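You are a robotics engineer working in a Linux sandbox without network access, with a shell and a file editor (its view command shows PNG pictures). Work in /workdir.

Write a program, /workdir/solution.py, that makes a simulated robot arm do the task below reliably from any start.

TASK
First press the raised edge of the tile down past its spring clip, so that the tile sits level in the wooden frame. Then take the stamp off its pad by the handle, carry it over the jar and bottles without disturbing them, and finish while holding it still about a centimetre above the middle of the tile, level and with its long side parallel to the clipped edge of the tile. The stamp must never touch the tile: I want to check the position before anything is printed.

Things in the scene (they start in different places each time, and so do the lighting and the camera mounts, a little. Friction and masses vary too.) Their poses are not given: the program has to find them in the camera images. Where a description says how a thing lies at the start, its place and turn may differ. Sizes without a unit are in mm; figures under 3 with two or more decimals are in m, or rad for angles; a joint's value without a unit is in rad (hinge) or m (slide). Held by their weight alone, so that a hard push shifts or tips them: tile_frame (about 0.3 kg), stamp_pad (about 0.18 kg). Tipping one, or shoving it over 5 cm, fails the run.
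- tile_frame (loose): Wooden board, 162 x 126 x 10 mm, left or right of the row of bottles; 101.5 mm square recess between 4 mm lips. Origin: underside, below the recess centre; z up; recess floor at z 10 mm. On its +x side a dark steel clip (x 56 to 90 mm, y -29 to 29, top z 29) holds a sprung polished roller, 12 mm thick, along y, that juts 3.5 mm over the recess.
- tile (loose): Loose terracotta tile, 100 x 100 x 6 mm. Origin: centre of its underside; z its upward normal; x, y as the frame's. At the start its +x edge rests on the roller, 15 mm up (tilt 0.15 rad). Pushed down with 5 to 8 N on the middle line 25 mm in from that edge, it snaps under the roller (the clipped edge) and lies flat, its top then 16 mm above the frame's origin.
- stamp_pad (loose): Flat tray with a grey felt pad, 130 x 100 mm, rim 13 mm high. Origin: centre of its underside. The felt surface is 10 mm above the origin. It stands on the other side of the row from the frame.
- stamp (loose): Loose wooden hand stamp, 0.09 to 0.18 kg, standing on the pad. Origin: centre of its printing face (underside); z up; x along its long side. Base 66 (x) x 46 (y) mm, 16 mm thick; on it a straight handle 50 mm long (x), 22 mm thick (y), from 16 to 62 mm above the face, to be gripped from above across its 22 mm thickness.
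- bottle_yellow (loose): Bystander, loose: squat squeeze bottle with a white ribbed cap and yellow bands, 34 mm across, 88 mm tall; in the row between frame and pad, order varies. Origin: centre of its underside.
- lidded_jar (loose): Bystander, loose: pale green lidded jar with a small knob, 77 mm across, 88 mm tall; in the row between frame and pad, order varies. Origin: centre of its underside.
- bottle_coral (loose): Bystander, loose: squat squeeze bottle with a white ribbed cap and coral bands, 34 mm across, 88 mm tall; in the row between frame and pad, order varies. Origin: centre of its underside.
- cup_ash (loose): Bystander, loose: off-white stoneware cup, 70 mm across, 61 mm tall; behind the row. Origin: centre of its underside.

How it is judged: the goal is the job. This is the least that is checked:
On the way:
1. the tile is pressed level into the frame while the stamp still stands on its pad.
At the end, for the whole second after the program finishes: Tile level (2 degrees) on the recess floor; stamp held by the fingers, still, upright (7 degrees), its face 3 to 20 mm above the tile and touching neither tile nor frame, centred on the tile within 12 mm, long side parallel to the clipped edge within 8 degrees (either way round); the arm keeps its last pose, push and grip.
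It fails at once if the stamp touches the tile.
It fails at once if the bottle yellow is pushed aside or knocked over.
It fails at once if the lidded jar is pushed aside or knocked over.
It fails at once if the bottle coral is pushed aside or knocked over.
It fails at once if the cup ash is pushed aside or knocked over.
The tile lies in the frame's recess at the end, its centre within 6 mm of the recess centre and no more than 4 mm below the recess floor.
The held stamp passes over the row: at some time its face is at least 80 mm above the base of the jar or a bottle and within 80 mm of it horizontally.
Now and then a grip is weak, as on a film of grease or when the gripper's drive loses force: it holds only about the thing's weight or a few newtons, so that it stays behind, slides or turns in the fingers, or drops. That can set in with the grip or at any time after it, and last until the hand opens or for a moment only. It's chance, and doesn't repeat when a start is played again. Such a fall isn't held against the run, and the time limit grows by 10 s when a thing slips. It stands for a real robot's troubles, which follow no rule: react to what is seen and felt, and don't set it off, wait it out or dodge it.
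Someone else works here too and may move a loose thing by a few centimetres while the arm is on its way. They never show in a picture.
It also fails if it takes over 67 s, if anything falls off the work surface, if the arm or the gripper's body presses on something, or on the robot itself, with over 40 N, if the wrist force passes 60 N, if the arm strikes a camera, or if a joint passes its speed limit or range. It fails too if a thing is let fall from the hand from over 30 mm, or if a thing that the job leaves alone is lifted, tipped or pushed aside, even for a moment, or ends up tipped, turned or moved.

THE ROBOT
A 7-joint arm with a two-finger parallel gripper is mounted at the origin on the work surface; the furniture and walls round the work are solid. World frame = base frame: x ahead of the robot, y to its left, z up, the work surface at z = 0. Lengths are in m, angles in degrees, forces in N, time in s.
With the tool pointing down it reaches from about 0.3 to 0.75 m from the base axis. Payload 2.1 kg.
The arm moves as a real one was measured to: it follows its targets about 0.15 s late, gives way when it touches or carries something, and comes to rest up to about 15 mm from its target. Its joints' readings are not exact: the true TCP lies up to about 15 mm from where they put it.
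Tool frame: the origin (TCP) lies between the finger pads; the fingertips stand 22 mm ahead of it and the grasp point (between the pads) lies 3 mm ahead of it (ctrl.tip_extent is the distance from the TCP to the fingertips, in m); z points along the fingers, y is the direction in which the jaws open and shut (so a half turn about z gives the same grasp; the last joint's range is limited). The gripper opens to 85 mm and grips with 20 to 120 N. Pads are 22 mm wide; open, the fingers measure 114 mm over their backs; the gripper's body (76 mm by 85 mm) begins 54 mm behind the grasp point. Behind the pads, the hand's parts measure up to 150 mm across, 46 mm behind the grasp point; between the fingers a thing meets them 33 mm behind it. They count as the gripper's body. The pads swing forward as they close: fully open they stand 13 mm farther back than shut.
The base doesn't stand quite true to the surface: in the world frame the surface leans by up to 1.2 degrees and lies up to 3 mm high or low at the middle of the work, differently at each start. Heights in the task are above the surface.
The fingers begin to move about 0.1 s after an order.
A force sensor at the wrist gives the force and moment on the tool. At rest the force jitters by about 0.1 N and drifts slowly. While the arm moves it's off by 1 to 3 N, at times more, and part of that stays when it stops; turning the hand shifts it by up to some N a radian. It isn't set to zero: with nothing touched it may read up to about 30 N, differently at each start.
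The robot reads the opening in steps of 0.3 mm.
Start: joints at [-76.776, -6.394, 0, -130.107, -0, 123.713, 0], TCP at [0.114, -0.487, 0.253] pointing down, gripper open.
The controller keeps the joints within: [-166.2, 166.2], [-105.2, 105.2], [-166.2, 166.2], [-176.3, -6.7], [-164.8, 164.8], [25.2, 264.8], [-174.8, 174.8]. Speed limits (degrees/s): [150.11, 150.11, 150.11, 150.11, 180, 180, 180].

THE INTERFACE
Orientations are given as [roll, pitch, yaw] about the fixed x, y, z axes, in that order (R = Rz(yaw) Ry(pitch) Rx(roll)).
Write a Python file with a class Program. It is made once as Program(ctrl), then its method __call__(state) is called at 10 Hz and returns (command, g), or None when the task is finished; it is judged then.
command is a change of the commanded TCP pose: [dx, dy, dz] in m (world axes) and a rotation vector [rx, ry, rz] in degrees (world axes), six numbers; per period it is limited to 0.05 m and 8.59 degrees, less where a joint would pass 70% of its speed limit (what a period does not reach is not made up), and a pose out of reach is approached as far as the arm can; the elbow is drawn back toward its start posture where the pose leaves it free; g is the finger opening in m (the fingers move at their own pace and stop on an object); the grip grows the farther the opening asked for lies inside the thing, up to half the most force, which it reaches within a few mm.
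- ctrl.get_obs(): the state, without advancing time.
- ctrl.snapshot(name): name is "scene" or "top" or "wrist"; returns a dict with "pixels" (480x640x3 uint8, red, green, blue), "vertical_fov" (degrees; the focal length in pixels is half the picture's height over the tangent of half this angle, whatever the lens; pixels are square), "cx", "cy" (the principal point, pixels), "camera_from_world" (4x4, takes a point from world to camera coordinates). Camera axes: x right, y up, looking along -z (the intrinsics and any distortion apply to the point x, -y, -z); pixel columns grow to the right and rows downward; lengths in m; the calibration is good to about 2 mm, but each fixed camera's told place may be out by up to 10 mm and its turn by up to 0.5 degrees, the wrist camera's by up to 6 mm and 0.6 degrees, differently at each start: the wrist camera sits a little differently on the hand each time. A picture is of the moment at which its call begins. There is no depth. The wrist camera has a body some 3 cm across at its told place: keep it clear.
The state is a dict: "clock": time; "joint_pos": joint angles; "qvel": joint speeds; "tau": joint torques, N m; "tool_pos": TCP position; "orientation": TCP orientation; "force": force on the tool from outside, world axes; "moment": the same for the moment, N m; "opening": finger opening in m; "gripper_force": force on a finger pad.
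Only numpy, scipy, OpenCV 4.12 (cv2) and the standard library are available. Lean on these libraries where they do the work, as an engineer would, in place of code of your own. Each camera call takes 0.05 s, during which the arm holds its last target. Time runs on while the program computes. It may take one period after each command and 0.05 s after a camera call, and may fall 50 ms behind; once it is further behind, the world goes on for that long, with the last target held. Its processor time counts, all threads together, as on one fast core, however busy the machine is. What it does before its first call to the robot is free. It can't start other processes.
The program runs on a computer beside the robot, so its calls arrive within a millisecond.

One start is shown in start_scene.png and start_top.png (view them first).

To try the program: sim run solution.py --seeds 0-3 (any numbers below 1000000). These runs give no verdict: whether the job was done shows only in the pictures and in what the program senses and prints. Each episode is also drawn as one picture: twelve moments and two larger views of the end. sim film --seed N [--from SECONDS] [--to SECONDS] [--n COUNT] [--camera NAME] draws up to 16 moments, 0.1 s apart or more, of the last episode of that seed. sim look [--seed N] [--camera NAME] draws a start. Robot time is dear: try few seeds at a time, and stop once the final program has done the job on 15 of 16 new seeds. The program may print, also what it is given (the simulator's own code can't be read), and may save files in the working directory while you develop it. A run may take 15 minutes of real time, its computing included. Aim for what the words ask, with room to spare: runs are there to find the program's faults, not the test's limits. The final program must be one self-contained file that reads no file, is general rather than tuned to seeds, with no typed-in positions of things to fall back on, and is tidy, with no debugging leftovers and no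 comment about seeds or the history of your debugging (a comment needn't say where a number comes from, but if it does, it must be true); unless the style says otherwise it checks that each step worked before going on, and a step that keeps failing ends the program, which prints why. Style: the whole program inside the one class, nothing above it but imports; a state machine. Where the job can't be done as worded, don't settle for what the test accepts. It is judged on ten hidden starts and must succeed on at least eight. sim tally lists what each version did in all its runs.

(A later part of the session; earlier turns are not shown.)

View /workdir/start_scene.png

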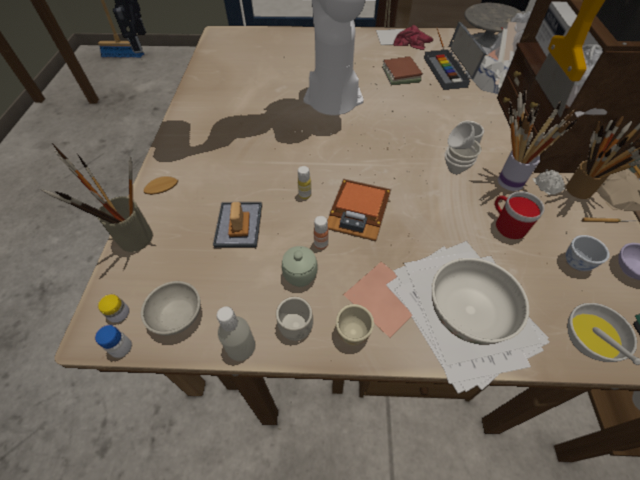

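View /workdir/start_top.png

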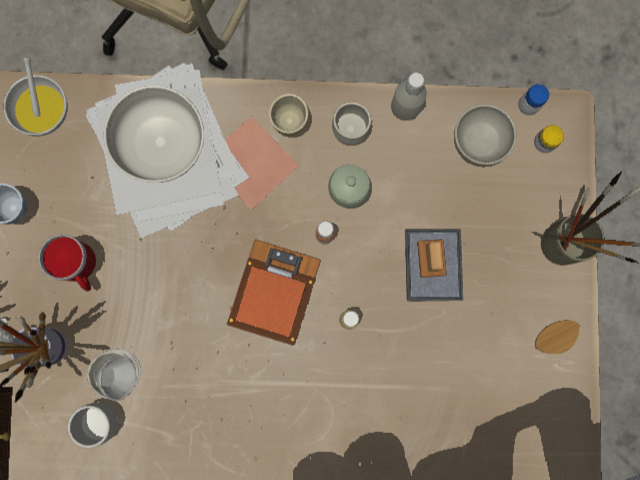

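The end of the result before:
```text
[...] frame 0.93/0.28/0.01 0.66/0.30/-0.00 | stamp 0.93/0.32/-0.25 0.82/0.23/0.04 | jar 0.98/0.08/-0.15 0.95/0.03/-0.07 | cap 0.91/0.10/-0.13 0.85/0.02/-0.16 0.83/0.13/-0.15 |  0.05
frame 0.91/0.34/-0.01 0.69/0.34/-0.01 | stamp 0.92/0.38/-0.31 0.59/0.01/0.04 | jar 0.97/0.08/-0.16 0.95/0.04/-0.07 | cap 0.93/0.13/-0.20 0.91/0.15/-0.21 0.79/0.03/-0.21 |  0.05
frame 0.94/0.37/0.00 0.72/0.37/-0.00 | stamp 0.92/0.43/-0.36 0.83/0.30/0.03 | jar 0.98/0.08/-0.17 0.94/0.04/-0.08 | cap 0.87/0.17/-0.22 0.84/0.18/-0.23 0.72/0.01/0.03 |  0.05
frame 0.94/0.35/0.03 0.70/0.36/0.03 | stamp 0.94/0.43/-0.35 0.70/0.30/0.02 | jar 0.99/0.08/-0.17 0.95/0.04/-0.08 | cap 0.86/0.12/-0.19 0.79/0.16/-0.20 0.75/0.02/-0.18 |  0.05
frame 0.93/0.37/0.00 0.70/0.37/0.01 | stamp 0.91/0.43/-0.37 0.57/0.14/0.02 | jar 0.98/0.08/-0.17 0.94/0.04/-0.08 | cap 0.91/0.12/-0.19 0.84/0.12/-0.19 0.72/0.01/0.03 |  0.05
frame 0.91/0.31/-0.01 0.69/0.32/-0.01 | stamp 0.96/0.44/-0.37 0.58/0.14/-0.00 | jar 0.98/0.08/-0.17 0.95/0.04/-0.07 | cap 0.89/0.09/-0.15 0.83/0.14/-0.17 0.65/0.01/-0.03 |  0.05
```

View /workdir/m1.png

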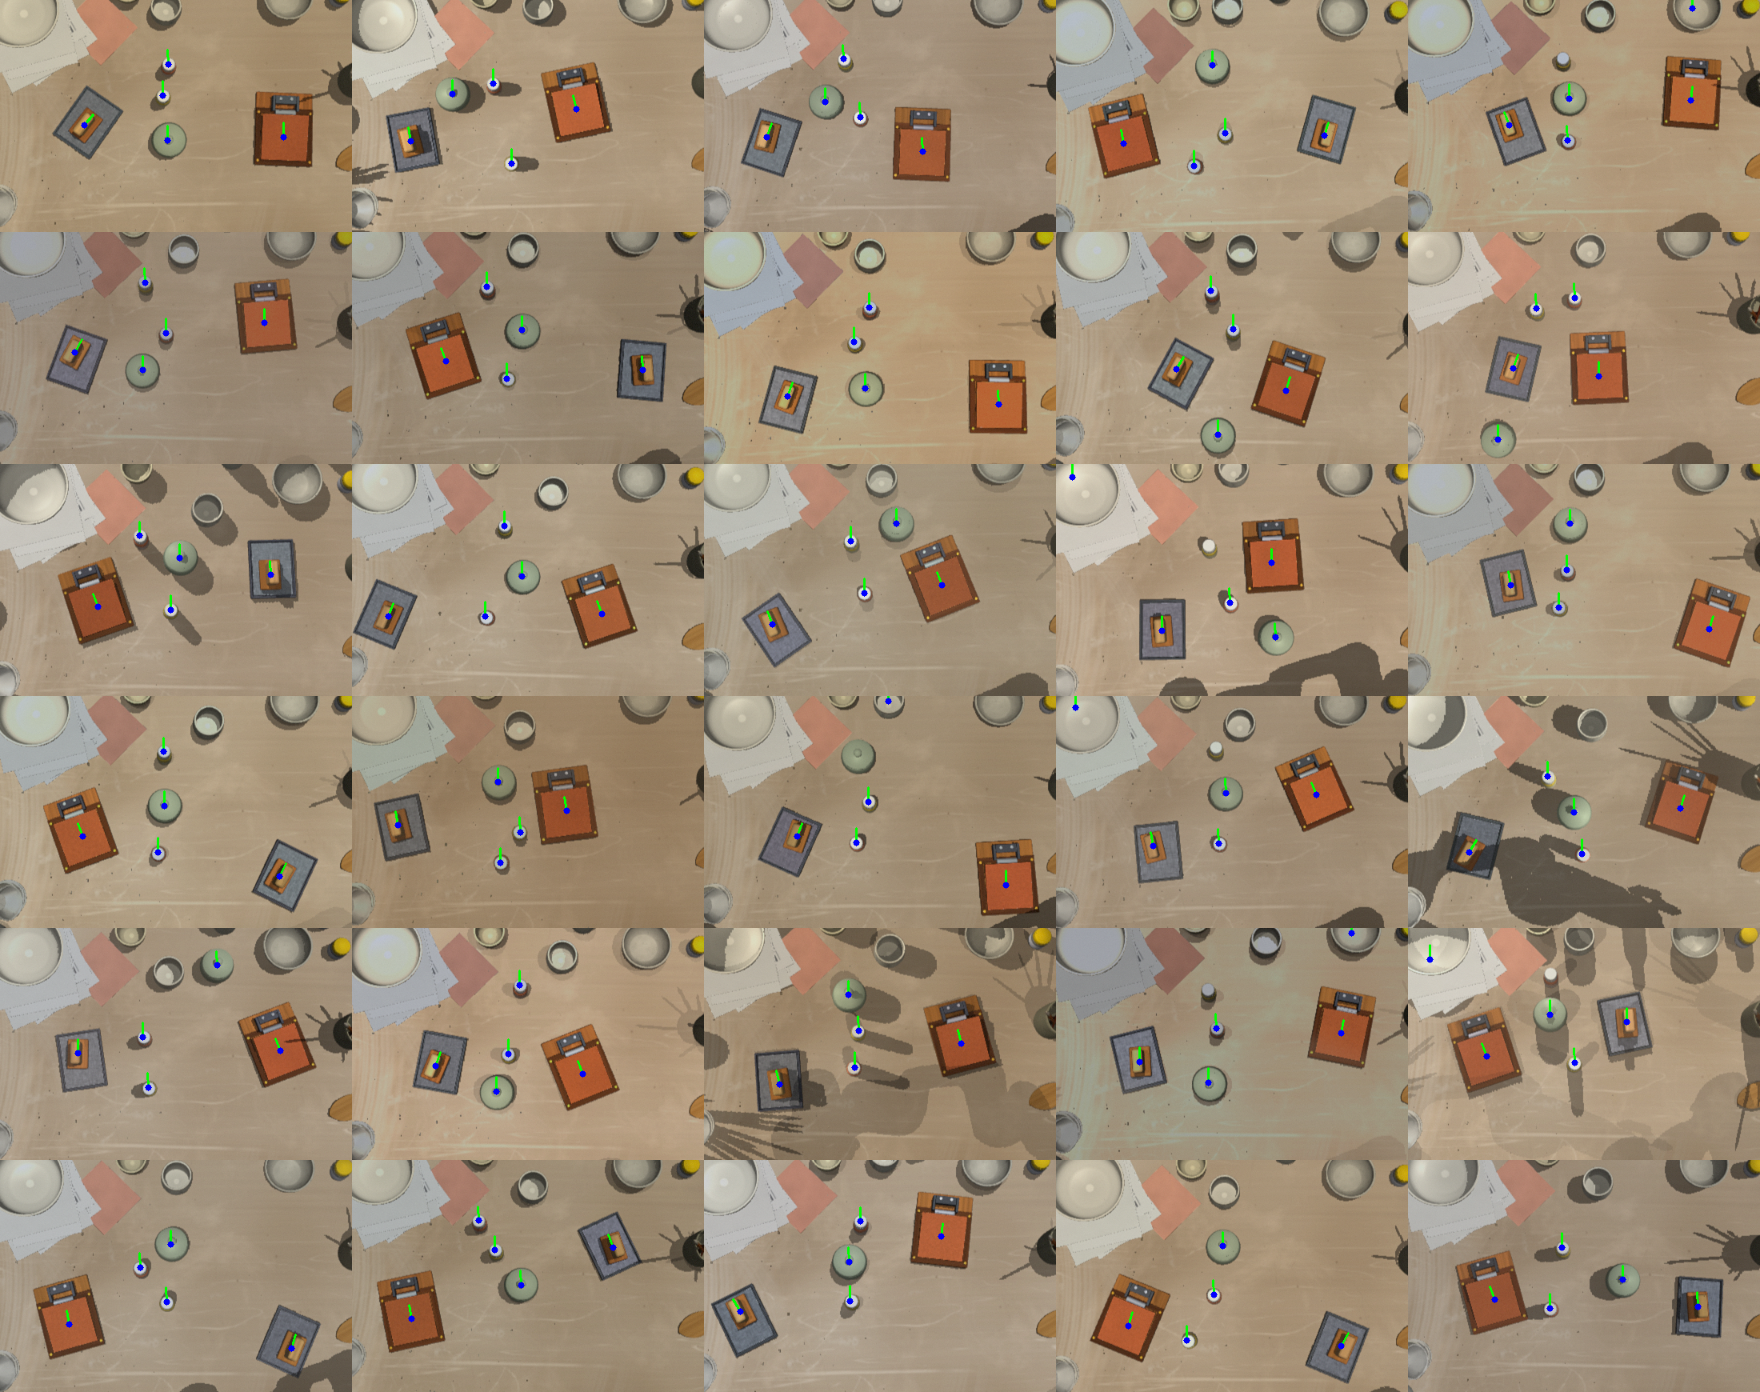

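```bash
cd /workdir; (cat vis.py; sed -n '1,/def run/p' probe1.py | sed "s#'d/p1.pkl'#'d/p2_%d.pkl'%s.id#"; cat <<'E'
        s.p=s.st['tool_pos'].copy(); s.R=Rot.from_euler('xyz',s.st['orientation'],degrees=True)
        s.snap('start'); v=view(s.pics[-1][2]['top']); s.id=int(v['rgb'].sum())%1000
        F,fy=search(v,'frame',(.28,-.4),(.75,.4),np.arange(-180,180,10))[0][1:3]
        S,sy=search(v,'stamp',(.28,-.4),(.75,.4),np.arange(-90,90,10))[0][1:3]
        E=lambda a:np.array([np.cos(np.radians(a)),np.sin(np.radians(a)),0])
        at=lambda p,z:np.r_[p[:2],z]
        q=90*np.sign(F[1]-S[1]); s.g=0
        def fix(p,yaw):
            for k in range(2): yield from s.move(s.p+(p-s.st['tool_pos']),yaw,.2,4)
        yield from s.move(at(F+.025*E(fy+q),.16),fy+q,2.5); s.snap('frame_hi')
        r=search(view(s.pics[-1][2]['wrist']),'frame',F[:2]-.06,F[:2]+.06,fy+np.arange(-20,21,2))[0];print(r,F);F,fy=r[1:3]
        P=F+.022*E(fy)
        yield from s.move(at(P,.085),fy+q,1.2,4); yield from fix(at(P,.085),fy+q); s.snap('frame_lo')
        f0=s.st['force'][2]
        while s.st['force'][2]-f0<15 and s.p[2]>0.0:
            yield s.send(s.p-[0,0,.0015],s.R)
        for i in range(3): yield s.send(s.p,s.R)
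        s.snap('pressed')
        yield from s.move(at(F+.025*E(fy+q),.16),fy+q,1.0); s.snap('frame_hi2')
        s.g=.06
        yield from s.move(at(S+.02*E(sy),.16),sy,2.0);s.snap('stamp_hi')
        r=search(view(s.pics[-1][2]['wrist']),'stamp',S[:2]-.06,S[:2]+.06,sy+np.arange(-20,21,2))[0];print(r,S);S,sy=r[1:3]
        yield from s.move(at(S,.115),sy,1.0,4); yield from fix(at(S,.115),sy); s.snap('stamp_lo')
        f0=s.st['force'][2]
        while s.st['force'][2]-f0<5 and s.st['tool_pos'][2]>0.07:
            yield s.send(s.p-[0,0,.003],s.R)
        for i in range(5): yield s.send(s.p,s.R)
        s.snap('around'); s.g=0.0
        for i in range(10): yield s.send(s.p,s.R)
        s.snap('gripped')
        yield from s.move([S[0],S[1],.18],sy,1.5); s.snap('lifted')
        yield from s.move([F[0],F[1],.18],fy+q,2.5); s.snap('over')
        yield from s.move([F[0],F[1],.12],fy+q,1); s.snap('over2')
        yield from s.move([F[0],F[1],.08],fy+q,1); s.snap('over3')
E
) > probe2.py; sim run probe2.py --seeds 1-2; cat > show2.py <<'E'
import pickle,cv2,numpy as np,glob
for k,f in enumerate(sorted(glob.glob('d/p2*'))):
    log,pics=pickle.load(open(f,'rb'))
    I=[p[2]['wrist']['pixels'][...,::-1] for p in pics[1:]]
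    cv2.imwrite(f'm{k+1}.png',np.vstack([np.hstack(I[i:i+3]) for i in range(0,12,3)]));print(f)
E
python3 show2.py
```

View /workdir/m1.png

View /workdir/m2.png

```text
seed 1: ran (33.15 s)
  peaks (forces smoothed over 0.04 s; joint_speed as a share of its limit): {'wrist_N': 17.99, 'joint_speed': 0.21}
  printed:
    start 0.0 [ 0.1143 -0.4866  0.2508] [0. 0. 0.] [-180.      0.28  -76.78] [ 0.7 -4.7 -2.1]
    frame_hi 3.45 [ 0.421 -0.296  0.16 ] [-4.1  2.8  0.3] [179.71   0.6  -89.06] [ 0.3 -4.5 -1.9]
    (np.float32(0.87097055), array([ 0.421, -0.298,  0.012]), np.int64(-2), np.float32(0.35798758), np.float32(-0.026803056)) [ 0.421 -0.271  0.012]
    frame_lo 6.4 [ 0.4473 -0.3009  0.084 ] [-4.8  1.7  1.2] [ 1.7956e+02  1.4000e-01 -9.0850e+01] [ 0.1 -4.6 -2. ]
    pressed 10.75 [ 0.4473 -0.3009  0.0255] [-5.4  1.3 17.6] [ 1.7918e+02 -5.0000e-02 -9.0960e+01] [-3.  -2.1 15.3]
    frame_hi2 12.7 [ 0.4201 -0.323   0.16  ] [ 3.2 -4.7 -0.9] [-179.89   -1.57  -92.46] [ 0.3 -4.7 -1.6]
    stamp_hi 15.65 [0.4693 0.1511 0.16  ] [-3.2 -0.1 -0.1] [-179.75    0.25  -39.44] [ 1.2 -4.  -2.3]
    (np.float32(0.88756627), array([0.469, 0.137, 0.026]), np.int64(-38), np.float32(0.40991774), np.float32(-0.31432173)) [0.454 0.164 0.026]
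    stamp_lo 18.4 [0.4723 0.1373 0.1138] [-4.2 -0.8  1.6] [179.27   0.32 -38.9 ] [ 1.4 -3.9 -2. ]
    around 20.75 [0.4723 0.1373 0.0628] [-2.8  0.2  0.4] [179.31   0.56 -38.94] [ 1.3 -4.1 -1.9]
    gripped 21.9 [0.4723 0.1373 0.0628] [-1.8  0.5  0.9] [179.42   0.31 -38.84] [ 1.3 -3.2  1.1]
    lifted 24.35 [0.469 0.137 0.18 ] [ 3.7 -0.8 -5.1] [-179.71   -1.39  -38.6 ] [ 1.3 -3.9 -3.7]
    over 27.8 [ 0.421 -0.298  0.18 ] [-1.  -2.6 -3.1] [-179.47   -1.49  -90.79] [ 0.3 -4.7 -3.9]
    over2 29.75 [ 0.421 -0.298  0.12 ] [-3.2 -0.7 -2.3] [ 1.7855e+02 -1.5000e-01 -9.1410e+01] [ 0.5 -4.8 -3.6]
    over3 31.7 [ 0.421 -0.298  0.08 ] [-3.4 -0.1 -1.6] [ 1.787e+02 -5.000e-02 -9.138e+01] [ 0.1 -4.9 -3.6]
seed 2: ran (33.45 s)
  peaks (forces smoothed over 0.04 s; joint_speed as a share of its limit): {'wrist_N': 17.78, 'joint_speed': 0.22}
  printed:
    start 0.0 [ 0.1144 -0.4866  0.2508] [0. 0. 0.] [180.     0.28 -76.78] [-0.2 -1.7 -7. ]
    frame_hi 3.45 [ 0.5093 -0.1696  0.16  ] [-3.6  0.5 -0.7] [179.7    0.19 -79.04] [-0.2 -1.9 -7. ]
    (np.float32(0.9031175), array([ 0.499, -0.163,  0.012]), np.int64(10), np.float32(0.39546907), np.float32(-0.009781084)) [ 0.505 -0.145  0.012]
    frame_lo 6.4 [ 0.5259 -0.1595  0.0838] [-5.8 -0.6  1.2] [179.25  -0.22 -78.73] [-0.3 -2.1 -7.1]
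    pressed 11.05 [ 0.5259 -0.1595  0.0208] [-5.8  0.1 17.4] [179.08  -0.2  -79.72] [-4.3 -0.8  9.7]
    frame_hi2 13.0 [ 0.5033 -0.1876  0.16  ] [ 4.3 -3.4 -1.5] [-179.94   -1.47  -80.46] [-0.  -2.2 -7. ]
    stamp_hi 15.95 [0.4647 0.2335 0.16  ] [-2.8 -0.1 -0.2] [-179.74   -0.24    9.02] [-0.3 -1.1 -6.9]
    (np.float32(0.9389175), array([0.448, 0.221, 0.026]), np.int64(16), np.float32(0.46099848), np.float32(-0.34312385)) [0.445 0.23  0.026]
    stamp_lo 18.7 [0.4508 0.2217 0.1134] [-3.4 -1.4  1.6] [179.82   0.61  15.17] [-0.4 -1.3 -6.8]
    around 21.05 [0.4508 0.2217 0.0624] [-2.2 -0.4  0.5] [179.94   0.73  15.15] [-0.4 -1.  -6.8]
    gripped 22.2 [0.4508 0.2217 0.0624] [-1.8 -0.2  0.7] [179.82   0.6   15.26] [-0.8 -1.1 -4.2]
    lifted 24.65 [0.448 0.221 0.18 ] [ 4.4 -0.2 -4.4] [179.32  -1.43  15.47] [-0.2 -1.2 -8.2]
    over 28.1 [ 0.499 -0.163  0.18 ] [-0.1 -2.5 -2.3] [-179.28   -1.38  -78.46] [-0.2 -1.8 -8. ]
    over2 30.05 [ 0.499 -0.163  0.12 ] [-2.7 -1.6 -1.6] [178.62  -0.22 -78.84] [-0.3 -2.1 -7.8]
    over3 32.0 [ 0.499 -0.163  0.08 ] [-3.1 -1.  -0.9] [ 1.7876e+02 -9.0000e-02 -7.8810e+01] [-0.3 -1.8 -8.1]
seed 1 drawn, picture: /workdir/pics/film_5_1.png
seed 2 drawn, picture: /workdir/pics/film_5_2.png
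2 run
d/p2_370.pkl
d/p2_635.pkl
```

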